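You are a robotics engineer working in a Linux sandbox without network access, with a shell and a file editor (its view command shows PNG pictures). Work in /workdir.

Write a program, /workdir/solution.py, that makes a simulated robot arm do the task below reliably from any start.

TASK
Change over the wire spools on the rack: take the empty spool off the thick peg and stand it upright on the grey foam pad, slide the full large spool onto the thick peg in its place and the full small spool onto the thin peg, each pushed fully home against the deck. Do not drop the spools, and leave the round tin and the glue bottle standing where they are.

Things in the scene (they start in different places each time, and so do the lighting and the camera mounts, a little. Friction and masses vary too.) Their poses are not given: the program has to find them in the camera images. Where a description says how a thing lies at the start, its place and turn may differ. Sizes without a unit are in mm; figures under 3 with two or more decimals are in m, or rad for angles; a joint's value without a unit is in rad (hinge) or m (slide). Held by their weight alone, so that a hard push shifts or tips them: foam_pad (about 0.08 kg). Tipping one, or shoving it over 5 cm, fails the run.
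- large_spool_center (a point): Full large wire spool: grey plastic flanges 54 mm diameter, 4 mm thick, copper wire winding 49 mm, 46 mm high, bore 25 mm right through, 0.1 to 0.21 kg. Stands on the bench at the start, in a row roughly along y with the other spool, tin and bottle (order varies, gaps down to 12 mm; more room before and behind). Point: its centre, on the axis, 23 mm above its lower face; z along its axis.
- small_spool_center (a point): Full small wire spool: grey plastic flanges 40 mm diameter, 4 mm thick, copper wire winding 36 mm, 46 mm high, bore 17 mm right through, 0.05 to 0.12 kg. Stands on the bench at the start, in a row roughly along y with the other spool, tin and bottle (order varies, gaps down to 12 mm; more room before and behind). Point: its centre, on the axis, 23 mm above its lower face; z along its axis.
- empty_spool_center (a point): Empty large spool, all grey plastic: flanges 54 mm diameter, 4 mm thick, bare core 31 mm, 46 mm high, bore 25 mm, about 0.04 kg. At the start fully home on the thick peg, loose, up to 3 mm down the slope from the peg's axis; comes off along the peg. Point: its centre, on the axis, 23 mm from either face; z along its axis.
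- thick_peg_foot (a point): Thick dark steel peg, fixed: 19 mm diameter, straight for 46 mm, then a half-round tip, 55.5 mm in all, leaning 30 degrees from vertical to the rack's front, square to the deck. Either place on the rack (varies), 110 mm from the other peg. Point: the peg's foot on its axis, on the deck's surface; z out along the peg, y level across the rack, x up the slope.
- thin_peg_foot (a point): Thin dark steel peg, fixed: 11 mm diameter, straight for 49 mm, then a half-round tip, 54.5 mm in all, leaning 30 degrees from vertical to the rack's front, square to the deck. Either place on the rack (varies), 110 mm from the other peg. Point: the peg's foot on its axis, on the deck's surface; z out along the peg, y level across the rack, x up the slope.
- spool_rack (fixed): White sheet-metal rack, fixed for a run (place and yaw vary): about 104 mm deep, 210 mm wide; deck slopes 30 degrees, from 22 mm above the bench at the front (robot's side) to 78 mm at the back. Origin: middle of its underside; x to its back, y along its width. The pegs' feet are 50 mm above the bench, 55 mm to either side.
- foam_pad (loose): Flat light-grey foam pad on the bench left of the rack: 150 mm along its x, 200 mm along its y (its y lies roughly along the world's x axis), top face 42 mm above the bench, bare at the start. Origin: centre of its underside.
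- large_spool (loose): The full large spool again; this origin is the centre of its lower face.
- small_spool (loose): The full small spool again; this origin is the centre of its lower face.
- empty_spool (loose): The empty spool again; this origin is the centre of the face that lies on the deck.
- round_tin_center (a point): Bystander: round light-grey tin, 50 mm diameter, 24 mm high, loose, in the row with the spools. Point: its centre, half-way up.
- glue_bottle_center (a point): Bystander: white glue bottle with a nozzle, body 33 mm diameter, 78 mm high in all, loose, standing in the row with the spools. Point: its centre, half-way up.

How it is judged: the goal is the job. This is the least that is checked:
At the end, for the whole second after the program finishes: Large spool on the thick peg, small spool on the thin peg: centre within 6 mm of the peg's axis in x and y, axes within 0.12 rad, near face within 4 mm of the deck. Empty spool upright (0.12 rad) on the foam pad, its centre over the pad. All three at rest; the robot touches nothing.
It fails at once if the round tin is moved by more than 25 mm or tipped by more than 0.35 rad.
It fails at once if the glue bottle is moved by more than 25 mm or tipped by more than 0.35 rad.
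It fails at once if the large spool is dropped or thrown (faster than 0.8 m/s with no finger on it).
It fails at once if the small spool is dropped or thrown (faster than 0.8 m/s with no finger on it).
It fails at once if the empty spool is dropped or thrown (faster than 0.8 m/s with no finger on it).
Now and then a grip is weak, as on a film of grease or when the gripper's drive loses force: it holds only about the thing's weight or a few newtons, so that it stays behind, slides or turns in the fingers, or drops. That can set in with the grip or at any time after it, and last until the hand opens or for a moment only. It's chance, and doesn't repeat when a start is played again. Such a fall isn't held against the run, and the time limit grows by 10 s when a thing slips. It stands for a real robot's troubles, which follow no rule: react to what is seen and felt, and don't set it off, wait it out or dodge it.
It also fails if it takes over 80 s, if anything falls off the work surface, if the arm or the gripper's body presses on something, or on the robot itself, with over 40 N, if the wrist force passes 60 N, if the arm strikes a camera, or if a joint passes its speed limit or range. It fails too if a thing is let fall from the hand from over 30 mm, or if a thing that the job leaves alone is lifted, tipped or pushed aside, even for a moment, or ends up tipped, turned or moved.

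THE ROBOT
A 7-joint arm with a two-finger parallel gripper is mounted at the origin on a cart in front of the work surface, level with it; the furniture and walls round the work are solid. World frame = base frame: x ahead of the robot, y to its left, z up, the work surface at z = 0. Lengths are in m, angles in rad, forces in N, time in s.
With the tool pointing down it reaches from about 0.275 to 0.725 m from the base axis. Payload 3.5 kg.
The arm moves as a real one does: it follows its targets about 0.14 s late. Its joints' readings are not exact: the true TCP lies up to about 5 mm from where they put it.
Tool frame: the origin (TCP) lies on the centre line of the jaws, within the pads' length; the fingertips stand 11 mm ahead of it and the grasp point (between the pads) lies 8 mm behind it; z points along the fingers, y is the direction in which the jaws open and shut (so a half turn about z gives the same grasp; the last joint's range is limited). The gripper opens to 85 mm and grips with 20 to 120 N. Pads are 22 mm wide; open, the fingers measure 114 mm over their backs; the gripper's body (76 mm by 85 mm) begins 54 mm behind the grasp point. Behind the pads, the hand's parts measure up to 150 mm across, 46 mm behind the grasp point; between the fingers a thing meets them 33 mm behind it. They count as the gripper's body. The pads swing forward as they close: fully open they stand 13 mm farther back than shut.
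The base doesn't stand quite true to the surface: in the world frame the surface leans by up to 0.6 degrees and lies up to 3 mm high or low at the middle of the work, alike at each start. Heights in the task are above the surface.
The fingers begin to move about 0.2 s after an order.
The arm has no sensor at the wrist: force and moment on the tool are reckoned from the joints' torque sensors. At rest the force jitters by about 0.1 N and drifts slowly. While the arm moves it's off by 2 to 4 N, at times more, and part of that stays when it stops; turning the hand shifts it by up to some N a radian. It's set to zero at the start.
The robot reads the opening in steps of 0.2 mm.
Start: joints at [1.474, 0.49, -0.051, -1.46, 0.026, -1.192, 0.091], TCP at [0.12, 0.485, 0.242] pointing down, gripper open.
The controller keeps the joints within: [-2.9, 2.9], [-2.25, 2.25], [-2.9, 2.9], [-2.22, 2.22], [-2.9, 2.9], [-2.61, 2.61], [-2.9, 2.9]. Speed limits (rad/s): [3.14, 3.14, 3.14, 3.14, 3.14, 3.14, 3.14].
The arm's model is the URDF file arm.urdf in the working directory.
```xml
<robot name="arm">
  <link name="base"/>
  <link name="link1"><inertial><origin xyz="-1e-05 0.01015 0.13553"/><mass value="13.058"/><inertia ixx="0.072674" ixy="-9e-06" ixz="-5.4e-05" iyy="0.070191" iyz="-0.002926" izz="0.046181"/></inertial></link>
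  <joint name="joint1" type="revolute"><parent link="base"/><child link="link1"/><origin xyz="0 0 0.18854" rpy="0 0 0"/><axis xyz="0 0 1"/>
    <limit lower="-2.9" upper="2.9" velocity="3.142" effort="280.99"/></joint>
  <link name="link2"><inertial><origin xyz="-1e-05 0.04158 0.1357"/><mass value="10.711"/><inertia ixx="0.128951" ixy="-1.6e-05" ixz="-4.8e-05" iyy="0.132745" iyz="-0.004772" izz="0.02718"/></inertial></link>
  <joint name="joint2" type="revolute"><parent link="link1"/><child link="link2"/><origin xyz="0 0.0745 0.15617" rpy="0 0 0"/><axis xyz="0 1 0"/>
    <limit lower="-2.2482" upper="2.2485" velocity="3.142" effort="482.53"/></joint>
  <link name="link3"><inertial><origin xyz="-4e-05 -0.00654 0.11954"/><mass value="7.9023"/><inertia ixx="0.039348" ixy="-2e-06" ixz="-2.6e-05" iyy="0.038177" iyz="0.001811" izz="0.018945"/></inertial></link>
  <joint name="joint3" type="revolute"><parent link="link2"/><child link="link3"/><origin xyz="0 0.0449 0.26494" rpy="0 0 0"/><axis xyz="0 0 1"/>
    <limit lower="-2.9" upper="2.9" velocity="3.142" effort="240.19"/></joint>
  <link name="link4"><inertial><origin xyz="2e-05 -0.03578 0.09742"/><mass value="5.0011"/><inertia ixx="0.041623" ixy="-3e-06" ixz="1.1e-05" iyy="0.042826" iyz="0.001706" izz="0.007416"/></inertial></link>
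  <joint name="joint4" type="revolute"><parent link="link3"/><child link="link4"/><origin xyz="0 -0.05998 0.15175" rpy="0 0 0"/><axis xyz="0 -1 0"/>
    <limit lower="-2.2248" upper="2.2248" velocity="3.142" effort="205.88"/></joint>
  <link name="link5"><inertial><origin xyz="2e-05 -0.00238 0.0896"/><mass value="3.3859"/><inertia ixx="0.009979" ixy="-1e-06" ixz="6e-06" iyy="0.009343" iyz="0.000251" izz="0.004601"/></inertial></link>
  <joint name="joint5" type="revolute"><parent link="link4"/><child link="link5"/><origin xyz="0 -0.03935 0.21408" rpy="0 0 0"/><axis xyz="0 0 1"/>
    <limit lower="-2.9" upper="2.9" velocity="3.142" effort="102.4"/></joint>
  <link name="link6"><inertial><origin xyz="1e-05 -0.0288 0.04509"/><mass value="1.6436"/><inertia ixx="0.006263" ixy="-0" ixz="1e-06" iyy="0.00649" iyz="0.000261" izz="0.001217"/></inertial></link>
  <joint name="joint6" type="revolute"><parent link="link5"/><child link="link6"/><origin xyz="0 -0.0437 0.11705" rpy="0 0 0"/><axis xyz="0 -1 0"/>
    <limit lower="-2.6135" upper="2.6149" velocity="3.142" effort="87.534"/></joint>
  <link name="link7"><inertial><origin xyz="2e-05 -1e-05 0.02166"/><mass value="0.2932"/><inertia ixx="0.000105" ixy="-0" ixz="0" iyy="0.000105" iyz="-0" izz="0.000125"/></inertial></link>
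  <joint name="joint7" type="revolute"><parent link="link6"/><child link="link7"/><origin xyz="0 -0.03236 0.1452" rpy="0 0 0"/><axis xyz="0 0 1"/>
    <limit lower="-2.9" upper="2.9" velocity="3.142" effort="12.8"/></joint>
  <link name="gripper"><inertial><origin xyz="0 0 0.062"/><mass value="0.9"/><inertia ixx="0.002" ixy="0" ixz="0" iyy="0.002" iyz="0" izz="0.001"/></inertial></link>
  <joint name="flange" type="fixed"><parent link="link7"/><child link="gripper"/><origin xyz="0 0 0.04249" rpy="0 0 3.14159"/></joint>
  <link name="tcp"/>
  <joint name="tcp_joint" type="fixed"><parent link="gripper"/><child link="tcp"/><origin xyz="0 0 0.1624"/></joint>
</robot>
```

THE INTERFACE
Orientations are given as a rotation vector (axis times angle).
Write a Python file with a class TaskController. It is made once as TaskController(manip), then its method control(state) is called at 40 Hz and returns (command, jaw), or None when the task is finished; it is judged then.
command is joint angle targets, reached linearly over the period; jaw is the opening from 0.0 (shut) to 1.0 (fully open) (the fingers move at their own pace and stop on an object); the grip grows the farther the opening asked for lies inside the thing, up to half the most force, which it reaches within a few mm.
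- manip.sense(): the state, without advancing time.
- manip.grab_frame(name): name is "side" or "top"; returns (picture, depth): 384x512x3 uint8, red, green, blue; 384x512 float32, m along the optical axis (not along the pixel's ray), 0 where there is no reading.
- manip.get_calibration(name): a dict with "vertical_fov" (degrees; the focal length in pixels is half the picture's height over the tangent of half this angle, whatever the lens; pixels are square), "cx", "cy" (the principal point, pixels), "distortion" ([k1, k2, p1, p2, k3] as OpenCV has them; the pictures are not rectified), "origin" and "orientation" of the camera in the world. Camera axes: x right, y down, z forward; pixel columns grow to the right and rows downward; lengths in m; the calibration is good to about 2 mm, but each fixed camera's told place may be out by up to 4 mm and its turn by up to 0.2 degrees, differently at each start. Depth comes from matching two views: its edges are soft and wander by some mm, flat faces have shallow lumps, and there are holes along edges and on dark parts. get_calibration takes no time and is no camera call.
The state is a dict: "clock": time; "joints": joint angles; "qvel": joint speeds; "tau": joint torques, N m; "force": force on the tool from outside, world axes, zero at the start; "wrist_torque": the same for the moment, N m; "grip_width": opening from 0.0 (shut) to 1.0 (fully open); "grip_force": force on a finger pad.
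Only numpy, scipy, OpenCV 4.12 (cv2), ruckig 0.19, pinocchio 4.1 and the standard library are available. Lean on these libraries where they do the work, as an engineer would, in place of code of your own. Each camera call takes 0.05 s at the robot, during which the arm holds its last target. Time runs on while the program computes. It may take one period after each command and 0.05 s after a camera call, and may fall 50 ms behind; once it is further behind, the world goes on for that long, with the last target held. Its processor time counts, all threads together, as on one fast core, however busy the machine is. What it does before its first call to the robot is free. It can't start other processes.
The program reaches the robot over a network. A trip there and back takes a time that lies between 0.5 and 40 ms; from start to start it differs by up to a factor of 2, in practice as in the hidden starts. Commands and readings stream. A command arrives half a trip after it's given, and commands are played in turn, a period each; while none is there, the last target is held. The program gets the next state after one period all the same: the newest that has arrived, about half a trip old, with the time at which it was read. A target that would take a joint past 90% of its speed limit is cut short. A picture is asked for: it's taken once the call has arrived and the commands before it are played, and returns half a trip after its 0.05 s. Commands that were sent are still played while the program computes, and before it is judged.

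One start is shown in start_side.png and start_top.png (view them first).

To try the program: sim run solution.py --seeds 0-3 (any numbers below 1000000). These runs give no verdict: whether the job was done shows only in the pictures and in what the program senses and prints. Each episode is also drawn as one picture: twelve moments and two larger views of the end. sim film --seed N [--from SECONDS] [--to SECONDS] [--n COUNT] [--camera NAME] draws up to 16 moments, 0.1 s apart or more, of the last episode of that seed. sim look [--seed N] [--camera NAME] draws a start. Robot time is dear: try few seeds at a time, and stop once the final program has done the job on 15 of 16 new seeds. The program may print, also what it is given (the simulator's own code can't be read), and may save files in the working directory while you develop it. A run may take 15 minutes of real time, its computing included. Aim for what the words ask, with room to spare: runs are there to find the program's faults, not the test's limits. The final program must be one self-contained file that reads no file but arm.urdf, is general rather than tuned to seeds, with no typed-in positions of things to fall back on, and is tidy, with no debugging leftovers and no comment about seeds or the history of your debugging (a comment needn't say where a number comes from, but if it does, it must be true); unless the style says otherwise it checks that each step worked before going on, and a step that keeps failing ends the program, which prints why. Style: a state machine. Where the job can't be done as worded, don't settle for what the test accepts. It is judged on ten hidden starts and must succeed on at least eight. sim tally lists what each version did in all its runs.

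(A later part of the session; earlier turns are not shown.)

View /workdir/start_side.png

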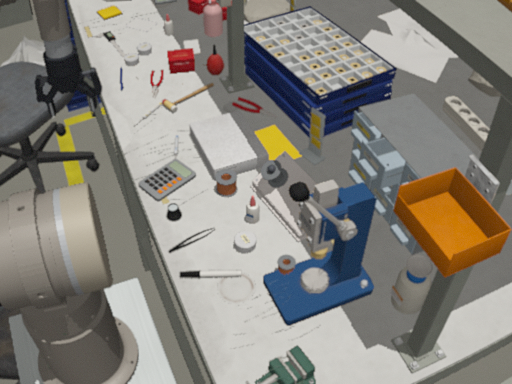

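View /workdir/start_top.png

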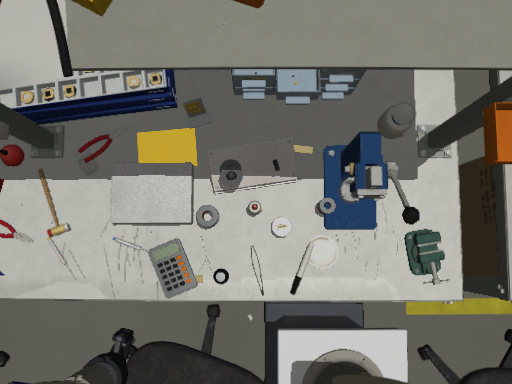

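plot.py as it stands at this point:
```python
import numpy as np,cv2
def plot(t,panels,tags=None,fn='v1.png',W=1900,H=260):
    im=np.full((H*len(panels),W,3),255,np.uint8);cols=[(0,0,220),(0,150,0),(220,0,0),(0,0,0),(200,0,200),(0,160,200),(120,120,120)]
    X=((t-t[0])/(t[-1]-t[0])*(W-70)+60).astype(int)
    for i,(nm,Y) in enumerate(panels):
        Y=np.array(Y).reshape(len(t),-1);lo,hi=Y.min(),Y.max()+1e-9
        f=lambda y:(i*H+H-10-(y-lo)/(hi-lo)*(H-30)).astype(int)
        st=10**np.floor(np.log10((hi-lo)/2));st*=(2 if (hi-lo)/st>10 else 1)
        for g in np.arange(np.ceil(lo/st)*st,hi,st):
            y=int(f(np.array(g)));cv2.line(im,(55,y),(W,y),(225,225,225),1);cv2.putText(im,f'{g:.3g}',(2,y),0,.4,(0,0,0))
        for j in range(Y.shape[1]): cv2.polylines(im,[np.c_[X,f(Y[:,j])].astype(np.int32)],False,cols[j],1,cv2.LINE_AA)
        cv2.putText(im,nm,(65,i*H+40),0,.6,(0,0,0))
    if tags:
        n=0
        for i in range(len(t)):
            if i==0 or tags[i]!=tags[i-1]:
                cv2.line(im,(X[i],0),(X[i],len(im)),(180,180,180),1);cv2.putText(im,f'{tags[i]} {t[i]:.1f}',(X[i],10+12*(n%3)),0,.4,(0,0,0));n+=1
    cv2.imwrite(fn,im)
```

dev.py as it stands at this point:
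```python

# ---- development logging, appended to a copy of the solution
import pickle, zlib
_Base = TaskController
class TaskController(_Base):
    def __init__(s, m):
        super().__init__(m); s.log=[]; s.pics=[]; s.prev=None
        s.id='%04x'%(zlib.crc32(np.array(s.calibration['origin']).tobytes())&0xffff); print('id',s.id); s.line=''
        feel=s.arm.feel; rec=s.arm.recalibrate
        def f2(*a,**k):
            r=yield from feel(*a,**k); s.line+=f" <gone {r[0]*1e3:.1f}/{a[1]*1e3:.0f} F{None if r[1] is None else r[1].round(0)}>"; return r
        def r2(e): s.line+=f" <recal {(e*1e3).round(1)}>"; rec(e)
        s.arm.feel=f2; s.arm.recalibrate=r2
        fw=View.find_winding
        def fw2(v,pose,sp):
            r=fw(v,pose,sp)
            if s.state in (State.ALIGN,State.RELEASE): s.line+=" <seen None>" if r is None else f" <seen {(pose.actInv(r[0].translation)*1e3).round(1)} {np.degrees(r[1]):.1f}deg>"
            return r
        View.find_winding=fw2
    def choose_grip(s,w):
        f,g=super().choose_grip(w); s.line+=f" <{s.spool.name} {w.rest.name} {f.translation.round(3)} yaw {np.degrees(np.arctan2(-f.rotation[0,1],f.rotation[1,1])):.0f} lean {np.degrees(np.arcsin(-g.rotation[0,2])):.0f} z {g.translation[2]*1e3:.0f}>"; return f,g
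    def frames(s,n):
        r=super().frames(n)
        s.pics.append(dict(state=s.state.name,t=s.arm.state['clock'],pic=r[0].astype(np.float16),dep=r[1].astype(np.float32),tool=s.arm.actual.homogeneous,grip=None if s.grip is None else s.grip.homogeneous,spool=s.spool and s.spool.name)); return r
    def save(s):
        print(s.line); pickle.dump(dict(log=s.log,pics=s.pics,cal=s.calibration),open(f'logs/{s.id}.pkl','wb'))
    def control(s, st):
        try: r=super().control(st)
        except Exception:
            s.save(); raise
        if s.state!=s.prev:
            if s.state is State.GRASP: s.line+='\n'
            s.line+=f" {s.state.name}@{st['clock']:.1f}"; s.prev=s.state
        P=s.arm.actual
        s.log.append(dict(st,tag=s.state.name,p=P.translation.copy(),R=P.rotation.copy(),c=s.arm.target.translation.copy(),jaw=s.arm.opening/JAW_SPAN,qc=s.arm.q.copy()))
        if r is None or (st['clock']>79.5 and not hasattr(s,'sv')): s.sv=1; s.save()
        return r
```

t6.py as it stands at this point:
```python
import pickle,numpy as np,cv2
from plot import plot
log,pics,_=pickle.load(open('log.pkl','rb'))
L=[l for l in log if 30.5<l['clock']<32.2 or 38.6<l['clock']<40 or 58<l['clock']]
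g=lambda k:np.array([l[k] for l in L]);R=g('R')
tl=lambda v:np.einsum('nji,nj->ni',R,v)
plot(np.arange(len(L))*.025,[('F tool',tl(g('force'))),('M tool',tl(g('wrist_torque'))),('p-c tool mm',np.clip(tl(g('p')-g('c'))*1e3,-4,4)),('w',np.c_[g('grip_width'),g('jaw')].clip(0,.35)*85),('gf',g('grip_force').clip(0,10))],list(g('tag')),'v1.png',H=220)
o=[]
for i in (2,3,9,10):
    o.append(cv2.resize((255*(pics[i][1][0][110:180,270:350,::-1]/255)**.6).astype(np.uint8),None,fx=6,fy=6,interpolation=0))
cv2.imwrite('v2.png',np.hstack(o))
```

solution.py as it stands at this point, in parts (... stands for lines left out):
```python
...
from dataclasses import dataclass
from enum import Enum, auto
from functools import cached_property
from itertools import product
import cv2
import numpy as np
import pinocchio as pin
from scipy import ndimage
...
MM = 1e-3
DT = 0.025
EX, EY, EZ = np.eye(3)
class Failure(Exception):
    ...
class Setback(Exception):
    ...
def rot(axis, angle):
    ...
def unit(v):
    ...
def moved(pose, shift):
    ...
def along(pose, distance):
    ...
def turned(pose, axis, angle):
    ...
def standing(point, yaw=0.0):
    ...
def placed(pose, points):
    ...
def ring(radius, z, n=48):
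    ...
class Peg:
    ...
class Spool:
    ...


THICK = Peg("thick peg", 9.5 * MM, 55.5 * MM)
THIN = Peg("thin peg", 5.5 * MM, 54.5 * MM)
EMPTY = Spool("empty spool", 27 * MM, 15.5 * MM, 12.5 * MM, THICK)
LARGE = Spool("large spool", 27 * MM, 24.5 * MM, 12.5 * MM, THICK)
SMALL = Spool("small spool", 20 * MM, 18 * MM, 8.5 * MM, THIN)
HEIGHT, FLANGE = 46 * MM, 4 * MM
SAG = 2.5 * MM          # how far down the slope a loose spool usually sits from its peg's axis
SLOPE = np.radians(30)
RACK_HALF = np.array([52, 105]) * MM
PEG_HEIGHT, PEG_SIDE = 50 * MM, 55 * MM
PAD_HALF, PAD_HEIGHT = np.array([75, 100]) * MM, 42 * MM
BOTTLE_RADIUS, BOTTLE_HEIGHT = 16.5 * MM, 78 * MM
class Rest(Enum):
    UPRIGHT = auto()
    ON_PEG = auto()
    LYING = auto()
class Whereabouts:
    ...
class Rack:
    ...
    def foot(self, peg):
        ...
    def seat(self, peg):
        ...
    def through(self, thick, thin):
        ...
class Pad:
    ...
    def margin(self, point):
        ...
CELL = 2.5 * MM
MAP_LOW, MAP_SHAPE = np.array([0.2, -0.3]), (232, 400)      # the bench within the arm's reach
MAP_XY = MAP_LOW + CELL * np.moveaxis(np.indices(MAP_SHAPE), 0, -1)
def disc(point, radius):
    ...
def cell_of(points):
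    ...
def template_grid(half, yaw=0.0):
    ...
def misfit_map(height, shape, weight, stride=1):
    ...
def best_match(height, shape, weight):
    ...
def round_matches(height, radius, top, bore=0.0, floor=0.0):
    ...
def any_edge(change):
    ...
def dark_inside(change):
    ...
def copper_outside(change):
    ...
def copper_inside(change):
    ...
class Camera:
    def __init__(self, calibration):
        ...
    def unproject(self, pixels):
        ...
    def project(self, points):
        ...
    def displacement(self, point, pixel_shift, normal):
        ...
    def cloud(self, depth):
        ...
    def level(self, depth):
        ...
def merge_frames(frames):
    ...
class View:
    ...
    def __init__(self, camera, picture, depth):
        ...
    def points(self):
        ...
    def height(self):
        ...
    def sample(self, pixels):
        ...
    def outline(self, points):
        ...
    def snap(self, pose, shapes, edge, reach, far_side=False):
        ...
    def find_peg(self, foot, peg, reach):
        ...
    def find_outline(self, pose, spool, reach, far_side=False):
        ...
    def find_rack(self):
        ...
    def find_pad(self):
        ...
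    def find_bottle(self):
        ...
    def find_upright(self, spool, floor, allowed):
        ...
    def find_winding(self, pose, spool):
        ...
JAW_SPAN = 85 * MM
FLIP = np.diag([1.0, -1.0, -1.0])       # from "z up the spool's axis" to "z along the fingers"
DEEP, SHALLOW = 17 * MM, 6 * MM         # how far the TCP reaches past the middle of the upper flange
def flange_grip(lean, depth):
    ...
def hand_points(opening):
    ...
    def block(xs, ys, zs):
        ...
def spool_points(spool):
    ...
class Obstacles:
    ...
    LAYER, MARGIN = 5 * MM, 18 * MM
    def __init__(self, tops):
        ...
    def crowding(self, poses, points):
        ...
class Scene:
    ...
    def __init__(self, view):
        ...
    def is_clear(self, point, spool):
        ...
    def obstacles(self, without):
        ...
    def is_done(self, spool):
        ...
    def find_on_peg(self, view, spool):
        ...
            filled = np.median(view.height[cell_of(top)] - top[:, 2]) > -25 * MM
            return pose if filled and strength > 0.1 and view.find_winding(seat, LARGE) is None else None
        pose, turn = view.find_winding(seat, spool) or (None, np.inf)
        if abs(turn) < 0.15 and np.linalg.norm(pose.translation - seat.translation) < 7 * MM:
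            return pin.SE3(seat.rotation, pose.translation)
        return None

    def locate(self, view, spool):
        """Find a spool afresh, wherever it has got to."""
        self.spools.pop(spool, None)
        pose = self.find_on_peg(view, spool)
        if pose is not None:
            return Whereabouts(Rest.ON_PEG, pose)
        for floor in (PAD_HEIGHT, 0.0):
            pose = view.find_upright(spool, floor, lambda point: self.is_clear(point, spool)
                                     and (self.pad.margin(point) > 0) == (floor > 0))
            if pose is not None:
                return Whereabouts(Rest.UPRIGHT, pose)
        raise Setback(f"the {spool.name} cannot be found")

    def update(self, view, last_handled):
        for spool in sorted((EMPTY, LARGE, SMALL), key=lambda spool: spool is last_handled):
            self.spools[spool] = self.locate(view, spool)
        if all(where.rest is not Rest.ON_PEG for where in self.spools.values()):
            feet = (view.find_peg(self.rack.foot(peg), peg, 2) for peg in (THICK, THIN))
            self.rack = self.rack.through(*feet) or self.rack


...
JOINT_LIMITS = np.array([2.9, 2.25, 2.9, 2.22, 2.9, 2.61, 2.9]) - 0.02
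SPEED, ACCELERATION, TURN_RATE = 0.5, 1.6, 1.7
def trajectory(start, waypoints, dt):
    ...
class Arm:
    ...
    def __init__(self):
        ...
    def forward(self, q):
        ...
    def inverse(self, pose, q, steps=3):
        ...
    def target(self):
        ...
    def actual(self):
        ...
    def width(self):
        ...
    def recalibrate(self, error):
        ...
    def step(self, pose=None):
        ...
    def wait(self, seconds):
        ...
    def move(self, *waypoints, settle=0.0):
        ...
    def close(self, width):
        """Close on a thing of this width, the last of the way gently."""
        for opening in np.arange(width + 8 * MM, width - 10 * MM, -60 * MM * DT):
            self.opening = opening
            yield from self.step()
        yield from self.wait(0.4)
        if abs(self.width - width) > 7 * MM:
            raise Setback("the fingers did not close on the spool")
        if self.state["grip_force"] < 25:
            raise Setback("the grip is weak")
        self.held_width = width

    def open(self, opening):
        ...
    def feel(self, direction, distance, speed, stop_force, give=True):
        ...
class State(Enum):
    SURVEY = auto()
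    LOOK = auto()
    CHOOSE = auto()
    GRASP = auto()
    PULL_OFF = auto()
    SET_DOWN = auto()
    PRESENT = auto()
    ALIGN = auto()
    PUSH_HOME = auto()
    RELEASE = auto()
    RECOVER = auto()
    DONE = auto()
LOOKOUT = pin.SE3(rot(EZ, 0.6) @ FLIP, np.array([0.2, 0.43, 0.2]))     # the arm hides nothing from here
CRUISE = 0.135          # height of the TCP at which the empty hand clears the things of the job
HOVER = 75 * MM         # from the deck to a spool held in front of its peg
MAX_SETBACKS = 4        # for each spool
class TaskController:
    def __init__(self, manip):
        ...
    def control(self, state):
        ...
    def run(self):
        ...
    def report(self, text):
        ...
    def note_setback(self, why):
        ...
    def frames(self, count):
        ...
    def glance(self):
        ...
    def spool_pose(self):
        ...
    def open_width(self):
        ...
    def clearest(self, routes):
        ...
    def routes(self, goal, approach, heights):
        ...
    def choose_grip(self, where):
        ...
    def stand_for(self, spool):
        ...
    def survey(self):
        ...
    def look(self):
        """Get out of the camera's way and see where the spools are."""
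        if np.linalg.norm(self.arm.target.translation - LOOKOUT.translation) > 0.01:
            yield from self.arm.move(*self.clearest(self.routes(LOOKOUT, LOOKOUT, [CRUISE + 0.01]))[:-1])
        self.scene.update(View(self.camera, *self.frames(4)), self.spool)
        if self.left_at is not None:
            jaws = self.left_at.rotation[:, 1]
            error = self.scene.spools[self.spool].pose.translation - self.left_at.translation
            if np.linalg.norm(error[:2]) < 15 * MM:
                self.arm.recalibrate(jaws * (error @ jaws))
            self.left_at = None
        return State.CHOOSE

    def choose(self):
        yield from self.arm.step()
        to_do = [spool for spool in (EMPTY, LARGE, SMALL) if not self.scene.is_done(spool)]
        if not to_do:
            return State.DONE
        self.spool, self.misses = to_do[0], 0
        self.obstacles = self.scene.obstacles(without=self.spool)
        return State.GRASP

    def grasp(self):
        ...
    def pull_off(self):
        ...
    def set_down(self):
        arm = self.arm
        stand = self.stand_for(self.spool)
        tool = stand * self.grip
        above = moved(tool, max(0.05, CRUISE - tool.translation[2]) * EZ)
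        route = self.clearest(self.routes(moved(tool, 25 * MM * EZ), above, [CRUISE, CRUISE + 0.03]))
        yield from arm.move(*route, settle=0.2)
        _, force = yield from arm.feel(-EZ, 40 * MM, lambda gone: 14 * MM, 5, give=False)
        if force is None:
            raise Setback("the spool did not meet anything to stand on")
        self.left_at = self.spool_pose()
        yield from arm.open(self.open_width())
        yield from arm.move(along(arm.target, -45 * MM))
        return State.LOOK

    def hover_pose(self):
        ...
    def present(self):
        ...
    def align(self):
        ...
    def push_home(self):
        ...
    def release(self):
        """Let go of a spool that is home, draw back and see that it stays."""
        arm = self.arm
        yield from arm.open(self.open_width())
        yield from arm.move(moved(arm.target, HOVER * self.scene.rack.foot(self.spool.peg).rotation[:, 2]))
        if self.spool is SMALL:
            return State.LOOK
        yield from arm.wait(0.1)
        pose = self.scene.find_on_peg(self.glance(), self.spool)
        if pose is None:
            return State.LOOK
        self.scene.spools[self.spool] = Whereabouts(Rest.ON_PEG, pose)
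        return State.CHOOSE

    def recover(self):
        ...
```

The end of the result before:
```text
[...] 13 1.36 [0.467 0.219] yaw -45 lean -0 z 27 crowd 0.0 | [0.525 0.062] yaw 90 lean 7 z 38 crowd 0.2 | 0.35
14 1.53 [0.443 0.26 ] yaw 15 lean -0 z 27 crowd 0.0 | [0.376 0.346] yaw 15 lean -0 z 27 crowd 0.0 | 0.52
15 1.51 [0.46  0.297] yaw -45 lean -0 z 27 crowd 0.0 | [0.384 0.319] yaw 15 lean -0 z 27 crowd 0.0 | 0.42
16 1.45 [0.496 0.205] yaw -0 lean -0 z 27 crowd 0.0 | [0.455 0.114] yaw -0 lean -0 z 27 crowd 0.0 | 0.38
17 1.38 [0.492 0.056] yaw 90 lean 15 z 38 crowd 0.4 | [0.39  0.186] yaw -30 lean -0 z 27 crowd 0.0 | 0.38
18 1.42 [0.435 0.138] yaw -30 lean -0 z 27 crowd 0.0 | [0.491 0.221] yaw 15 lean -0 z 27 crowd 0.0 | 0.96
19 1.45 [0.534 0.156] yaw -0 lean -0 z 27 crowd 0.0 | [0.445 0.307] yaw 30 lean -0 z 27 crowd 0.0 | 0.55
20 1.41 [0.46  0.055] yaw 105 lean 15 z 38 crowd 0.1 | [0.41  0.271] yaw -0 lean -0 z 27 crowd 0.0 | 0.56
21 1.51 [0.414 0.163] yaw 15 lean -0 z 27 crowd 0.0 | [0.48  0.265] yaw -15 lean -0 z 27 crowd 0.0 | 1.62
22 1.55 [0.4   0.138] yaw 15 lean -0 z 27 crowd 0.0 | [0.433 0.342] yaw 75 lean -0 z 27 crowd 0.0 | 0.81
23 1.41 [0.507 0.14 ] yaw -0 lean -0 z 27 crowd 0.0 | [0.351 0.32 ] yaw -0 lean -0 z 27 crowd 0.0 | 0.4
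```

```bash
cd /workdir; cat solution.py dev.py > x.py; time sim run x.py --seeds 0-3
```

```text
seed 0: stopped at 18.82 s: the force at the wrist passed 60 N (18.82 s, 1.27 s of it while the program computed)
  peaks (forces smoothed over 0.04 s; joint_speed as a share of its limit): {'wrist_N': 60.59, 'joint_speed': 0.6}
  printed:
    id d651
seed 1: stopped at 17.27 s: the force at the wrist passed 60 N (17.27 s, 1.23 s of it while the program computed)
  peaks (forces smoothed over 0.04 s; joint_speed as a share of its limit): {'wrist_N': 60.38, 'joint_speed': 0.64}
  printed:
    id 94be
seed 2: stopped at 23.70 s: the force at the wrist passed 60 N (23.7 s, 1.2 s of it while the program computed)
  peaks (forces smoothed over 0.04 s; joint_speed as a share of its limit): {'wrist_N': 63.11, 'joint_speed': 0.67}
  printed:
    id 935c
     15.7 s  setback in GRASP (empty spool): the grip is weak
seed 3: stopped at 17.39 s: the force at the wrist passed 60 N (17.39 s, 1.03 s of it while the program computed)
  peaks (forces smoothed over 0.04 s; joint_speed as a share of its limit): {'wrist_N': 60.54, 'joint_speed': 0.66}
  printed:
    id 9eb2
seed 0 drawn, picture: /workdir/pics/film_29_0.png
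seed 1 drawn, picture: /workdir/pics/film_29_1.png
seed 2 drawn, picture: /workdir/pics/film_29_2.png
seed 3 drawn, picture: /workdir/pics/film_29_3.png
4 run

real	1m12.481s
user	0m0.044s
sys	0m0.004s
```

```bash
cd /workdir; python3 - <<'E'
s=open('dev.py').read()
s=s.replace("s.line=''\n","s.line=''; s.f=open(f'logs/{s.id}.pkl','wb',buffering=0); s.f.write(pickle.dumps(('cal',s.calibration)))\n",1)
s=s.replace("s.pics.append(dict(","s.put('pic',dict(").replace("s.log.append(dict(","s.put('log',dict(")
s=s.replace("print(s.line); pickle.dump(dict(log=s.log,pics=s.pics,cal=s.calibration),open(f'logs/{s.id}.pkl','wb'))","print(s.line); s.line=''\n    def put(s,k,v): s.f.write(pickle.dumps((k,v)))")
s=s.replace("if s.state is State.GRASP: s.line+='\\n'","if s.state in (State.CHOOSE,State.RECOVER): s.save()").replace(" or (st['clock']>79.5 and not hasattr(s,'sv')): s.sv=1; s.save()",": s.save()")
open('dev.py','w').write(s)
E
cat > lg.py <<'E'
import pickle,numpy as np,cv2,sys
from plot import plot
def load(i):
    d={'log':[],'pic':[],'cal':[]};f=open(f'logs/{i}.pkl','rb')
    while 1:
        try:k,v=pickle.load(f);d[k].append(v)
        except EOFError: return d
if __name__=='__main__':
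    d=load(sys.argv[1]);a,b=map(float,sys.argv[2:4]);L=[l for l in d['log'] if a<=l['clock']<=b]
    g=lambda k:np.array([l[k] for l in L]);R=g('R');tl=lambda v:np.einsum('nji,nj->ni',R,v)
    plot(g('clock'),[('F tool',tl(g('force'))),('p-c tool mm',np.clip(tl(g('p')-g('c'))*1e3,-5,5)),('p',(g('p')-g('p')[0]*[1,1,0])*1e3),('w',np.c_[g('grip_width'),g('jaw')]*85),('gf',g('grip_force'))],list(g('tag')),sys.argv[4] if len(sys.argv)>4 else 'v1.png',W=1500,H=200)
E
cat solution.py dev.py > x.py; sim run x.py --seeds 1; python3 lg.py 94be 0 30
```

View /workdir/v1.png

```text
seed 1: stopped at 17.16 s: the force at the wrist passed 60 N (17.16 s, 1.12 s of it while the program computed)
  peaks (forces smoothed over 0.04 s; joint_speed as a share of its limit): {'wrist_N': 60.44, 'joint_speed': 0.64}
  printed:
    id 94be
     SURVEY@0.0
     CHOOSE@1.1 <empty spool ON_PEG [0.53  0.291 0.049] yaw 9 lean -0 z 27> GRASP@1.1 <recal [-0.4  2.2  0. ]> PULL_OFF@3.9 <gone 65.4/75 FNone> SET_DOWN@5.7 <gone 19.1/40 F[0. 1. 7.]> LOOK@10.6
seed 1 drawn, picture: /workdir/pics/film_30_1.png
1 run
```

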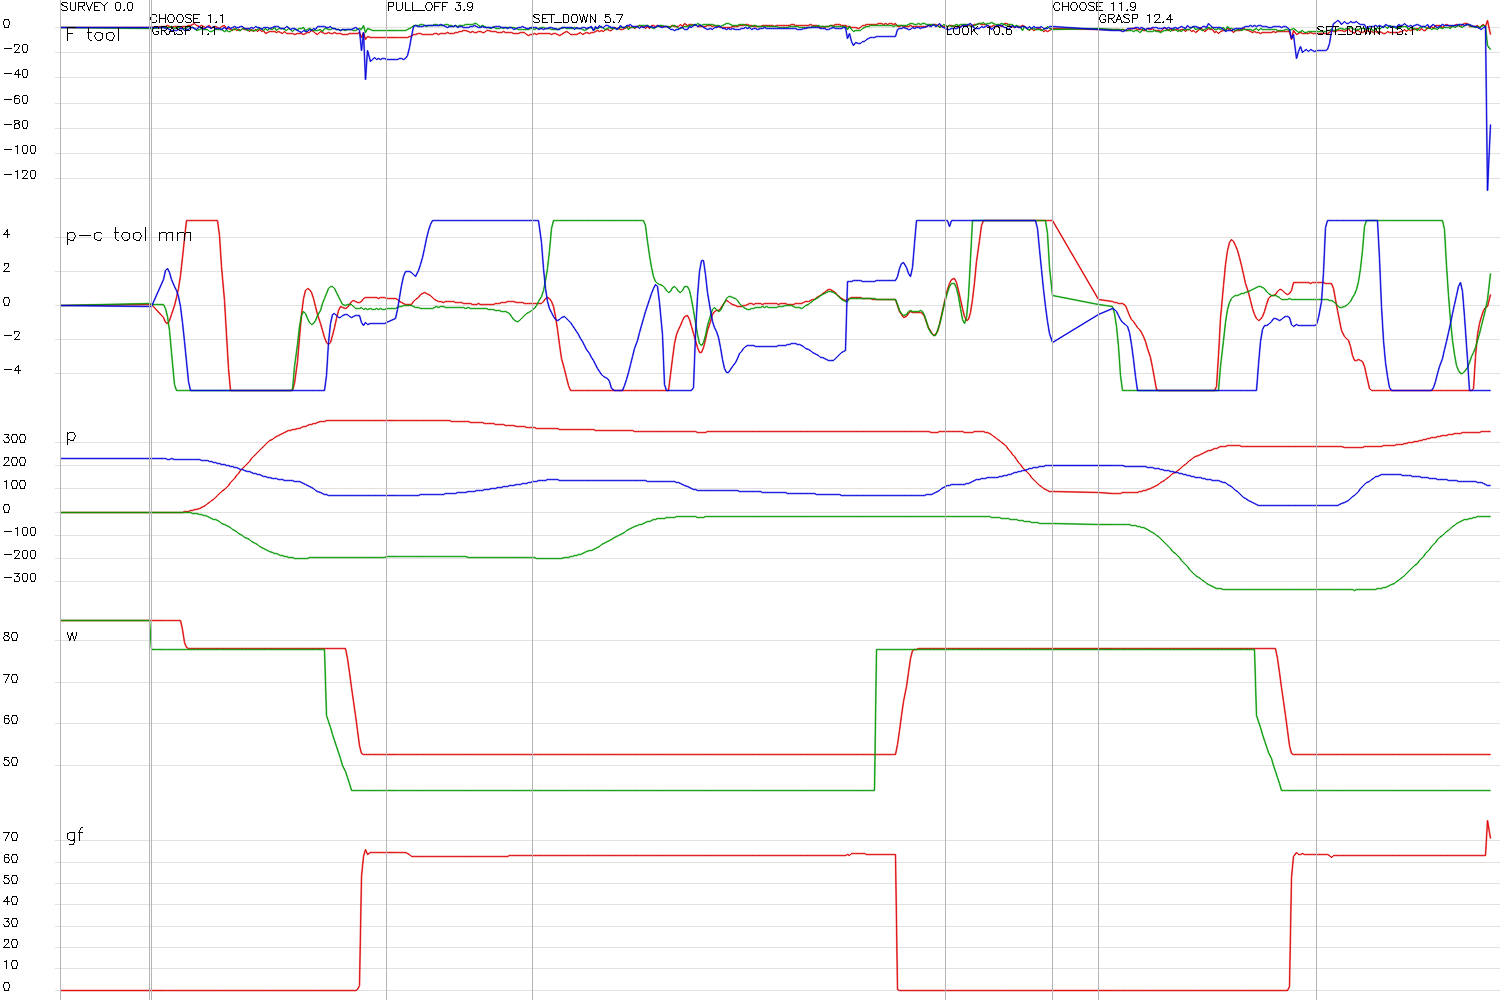

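```bash
cd /workdir; python3 - <<'E'
s=open('solution.py').read()
a=s.index("    def locate(self, view, spool):");b=s.index("        if all(where.rest is not Rest.ON_PEG")
s=s[:a]+'''    def find_standing(self, view, spool, near=None):
        for floor in (PAD_HEIGHT, 0.0):
            def allowed(point):
                return (self.is_clear(point, spool) and (self.pad.margin(point) > 0) == (floor > 0)
                        and (near is None or np.linalg.norm(point - near) < 20 * MM))

            pose = view.find_upright(spool, floor, allowed)
            if pose is not None:
                return pose
        return None

    def confirm(self, view, spool):
        """The spool, if it is still about where it was."""
        where = self.spools.get(spool)
        if where is None or where.rest is Rest.LYING:
            return None
        if where.rest is Rest.ON_PEG:
            pose = self.find_on_peg(view, spool)
        else:
            pose = self.find_standing(view, spool, where.pose.translation)
        return None if pose is None else Whereabouts(where.rest, pose)

    def search(self, view, spool):
        """Find a spool afresh, wherever it has got to."""
        for rest, find in ((Rest.ON_PEG, self.find_on_peg), (Rest.UPRIGHT, self.find_standing)):
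            pose = find(view, spool)
            if pose is not None:
                return Whereabouts(rest, pose)
        raise Setback(f"the {spool.name} cannot be found")

    def update(self, view):
        confirmed = {spool: self.confirm(view, spool) for spool in SPOOLS}
        self.spools = {spool: where for spool, where in confirmed.items() if where}
        for spool in SPOOLS:
            if spool not in self.spools:
                self.spools[spool] = self.search(view, spool)
'''+s[b:]
s=s.replace("HEIGHT, FLANGE =","SPOOLS = (EMPTY, LARGE, SMALL)      # in the order of the job\nHEIGHT, FLANGE =")
s=s.replace("for spool in (EMPTY, LARGE, SMALL) if not","for spool in SPOOLS if not")
s=s.replace("self.frames(4)), self.spool)","self.frames(4)))")
s=s.replace('''        for opening in np.arange(width + 8 * MM, width - 10 * MM, -60 * MM * DT):
            self.opening = opening
            yield from self.step()
        yield from self.wait(0.4)
''','''        start = self.target
        for opening in np.r_[np.linspace(self.opening, width + 3 * MM, 8), width + np.linspace(2, -4, 10) * MM]:
            self.opening = opening
            yield from self.step()
        self.opening = width - 10 * MM
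        yield from self.step(along(start, -0.8 * MM))       # the pads swing forward as they bite
        yield from self.wait(0.35)
''')
s=s.replace('''        self.left_at = self.spool_pose()
''','''        self.left_at = self.spool_pose()
        self.scene.spools[self.spool] = Whereabouts(Rest.UPRIGHT, stand)
''')
s=s.replace('''        arm = self.arm
        yield from arm.open(self.open_width())
        yield from arm.move(moved(arm.target, HOVER * self.scene.rack.foot(self.spool.peg).rotation[:, 2]))
''','''        arm, seat = self.arm, self.scene.rack.seat(self.spool.peg)
        self.scene.spools[self.spool] = Whereabouts(Rest.ON_PEG, seat)
        yield from arm.open(self.open_width())
        yield from arm.move(moved(arm.target, HOVER * seat.rotation[:, 2]))
''')
s=s.replace('''        pose = self.scene.find_on_peg(self.glance(), self.spool)
        if pose is None:
            return State.LOOK
        self.scene.spools[self.spool] = Whereabouts(Rest.ON_PEG, pose)
        return State.CHOOSE
''','''        return State.CHOOSE if self.scene.confirm(self.glance(), self.spool) else State.LOOK
''')
open('solution.py','w').write(s)
s=open('dev.py').read()
s=s.replace("&0xffff); print","&0xffff); import os; s.id+='_%d'%sum(n.startswith(s.id) for n in os.listdir('logs')); print")
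open('dev.py','w').write(s)
E
cat > go.sh <<'E'
cat solution.py dev.py > x.py; sim run x.py --seeds $1 | grep -v -e drawn -e 'printed:' -e SURVEY@0.0$ | sed 's/peaks (.*limit)//'
E
sh go.sh 0-3
```

```text
seed 0: ran (41.24 s, 1.16 s of it while the program computed)
  : {'wrist_N': 28.29, 'joint_speed': 0.6}
    id d651_0
     CHOOSE@1.2 <empty spool ON_PEG [0.644 0.094 0.048] yaw -0 lean -0 z 27> GRASP@1.2 <recal [-0. -2. -0.]> PULL_OFF@4.9 <gone 63.7/75 FNone> SET_DOWN@6.6 <gone 22.8/40 F[-1.  2.  9.]> LOOK@12.0 <recal [1.2 0.  0. ]>
     CHOOSE@13.4 <large spool UPRIGHT [0.489 0.274 0.   ] yaw -0 lean -0 z 27> GRASP@13.8 PRESENT@16.5 <seen [-0.   0.2  0. ] 0.4deg> ALIGN@18.1 PUSH_HOME@18.6 <gone 67.6/81 F[-15.  -2.  21.]> RELEASE@25.1 <seen [-1.8  0.5  0. ] -0.3deg>
     CHOOSE@26.1 <small spool UPRIGHT [0.451 0.176 0.   ] yaw -15 lean -0 z 27> GRASP@26.2 PRESENT@28.6 <seen [2.5 0.3 0. ] -0.1deg> ALIGN@30.0 PUSH_HOME@30.4 <gone 67.6/81 F[-14.  -2.  19.]> RELEASE@36.8 LOOK@37.7
     39.9 s  done: both full spools are home and the empty one stands on the pad
     CHOOSE@39.6 DONE@39.9
seed 1: ran (38.86 s, 1.12 s of it while the program computed)
  : {'wrist_N': 38.29, 'joint_speed': 0.68}
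    id 94be_1
     CHOOSE@1.0 <empty spool ON_PEG [0.53  0.291 0.049] yaw 9 lean -0 z 27> GRASP@1.0 <recal [-0.4  2.2  0. ]> PULL_OFF@3.9 <gone 65.4/75 FNone> SET_DOWN@5.7 <gone 19.2/40 F[0. 1. 7.]> LOOK@10.6 <recal [-3.6 -0.  -0. ]>
     CHOOSE@11.9 <large spool UPRIGHT [0.401 0.149 0.   ] yaw 15 lean -0 z 27> GRASP@12.4 PRESENT@15.2 <seen [-0.7 -0.4 -0. ] 0.0deg> ALIGN@16.7 PUSH_HOME@17.1 <gone 68.2/81 F[-16.  -1.  20.]> RELEASE@22.9 <seen [-2.  -0.3  0. ] 0.3deg>
     CHOOSE@23.9 <small spool UPRIGHT [0.438 0.229 0.   ] yaw 15 lean -0 z 27> GRASP@24.1 PRESENT@26.1 <seen [-1.1  1.   0. ] -0.1deg> ALIGN@27.6 PUSH_HOME@28.0 <gone 68.2/81 F[-21.  -5.  31.]> RELEASE@34.7 LOOK@35.6
     37.5 s  done: both full spools are home and the empty one stands on the pad
     CHOOSE@37.2 DONE@37.5
seed 2: ran (40.73 s, 0.92 s of it while the program computed)
  : {'wrist_N': 31.76, 'joint_speed': 0.67}
    id 935c_0
     CHOOSE@1.0 <empty spool ON_PEG [0.636 0.105 0.048] yaw 1 lean -0 z 27> GRASP@1.0 <recal [ 0. -1. -0.]> PULL_OFF@4.2 <gone 64.4/75 FNone> SET_DOWN@6.0 <gone 22.9/40 F[0. 1. 6.]> LOOK@11.3 <recal [1.2 0.  0. ]>
     CHOOSE@12.6 <large spool UPRIGHT [0.491 0.27  0.   ] yaw -0 lean -0 z 27> GRASP@13.1 PRESENT@15.7 <seen [-0.3  0.2  0. ] -0.2deg> ALIGN@17.3 PUSH_HOME@17.7 <gone 67.7/81 F[-18.  -1.  26.]> RELEASE@24.3 <seen [-1.3  0.9  0. ] -0.2deg>
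     CHOOSE@25.3 <small spool UPRIGHT [0.423 0.316 0.   ] yaw 60 lean -0 z 27> GRASP@25.4 PRESENT@28.1 <seen [-0.5  0.2  0. ] 0.5deg> ALIGN@30.1 PUSH_HOME@30.5 <gone 67.4/81 F[-15.   0.  19.]> RELEASE@36.3 LOOK@37.2
     39.4 s  done: both full spools are home and the empty one stands on the pad
     CHOOSE@39.0 DONE@39.4
seed 3: ran (41.55 s, 1.16 s of it while the program computed)
  : {'wrist_N': 34.18, 'joint_speed': 0.66}
    id 9eb2_0
     CHOOSE@1.2 <empty spool ON_PEG [0.637 0.097 0.048] yaw 10 lean -0 z 27> GRASP@1.2 <recal [ 0.7 -3.9 -0. ]> PULL_OFF@4.4 <gone 63.6/75 FNone> SET_DOWN@6.2 <gone 19.2/40 F[-0.  1.  8.]> LOOK@11.2 <recal [-2.3 -0.  -0. ]>
     CHOOSE@12.5 <large spool UPRIGHT [0.467 0.274 0.   ] yaw 15 lean -0 z 27> GRASP@12.9 PRESENT@15.5 <seen [-1.6 -0.1  0. ] 0.8deg> ALIGN@17.5 PUSH_HOME@17.9 <gone 68.6/81 F[-15.  -3.  20.]> RELEASE@24.6 <seen [-0.8  0.8  0. ] -0.6deg>
     CHOOSE@25.6 <small spool UPRIGHT [0.468 0.079 0.   ] yaw 60 lean -0 z 27> GRASP@25.7 PRESENT@28.3 <seen [-0.2 -0.6  0. ] 0.4deg> ALIGN@30.1 PUSH_HOME@30.6 <gone 68.3/81 F[-17.  -4.  25.]> RELEASE@37.2 LOOK@38.1
     40.2 s  done: both full spools are home and the empty one stands on the pad
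     CHOOSE@39.9 DONE@40.2
4 run
```

```bash
cd /workdir; python3 lg.py 94be_1 0 45; ls -t pics | head -4; cat > ends.py <<'E'
import sys,glob,os,cv2,numpy as np
o=[]
for s in sys.argv[1:]:
    f=max(glob.glob(f'pics/film_*_{s}.png'),key=os.path.getmtime);im=cv2.imread(f)[675:]
    a=np.hstack([im[110:300,130:440],im[140:330,810:990]]);a=(255*(a/255)**.7).astype(np.uint8);a=cv2.resize(a,None,fx=2,fy=2,interpolation=cv2.INTER_CUBIC);cv2.putText(a,s,(5,25),0,.9,(0,0,255),2);o.append(a)
if len(o)%2:o.append(o[0]*0)
cv2.imwrite('v2.png',np.vstack([np.hstack(o[i:i+2]) for i in range(0,len(o),2)]))
E
python3 ends.py 0 1 2 3
```

View /workdir/v1.png

View /workdir/v2.png

```text
film_34_3.png
film_34_2.png
film_34_1.png
film_34_0.png
```

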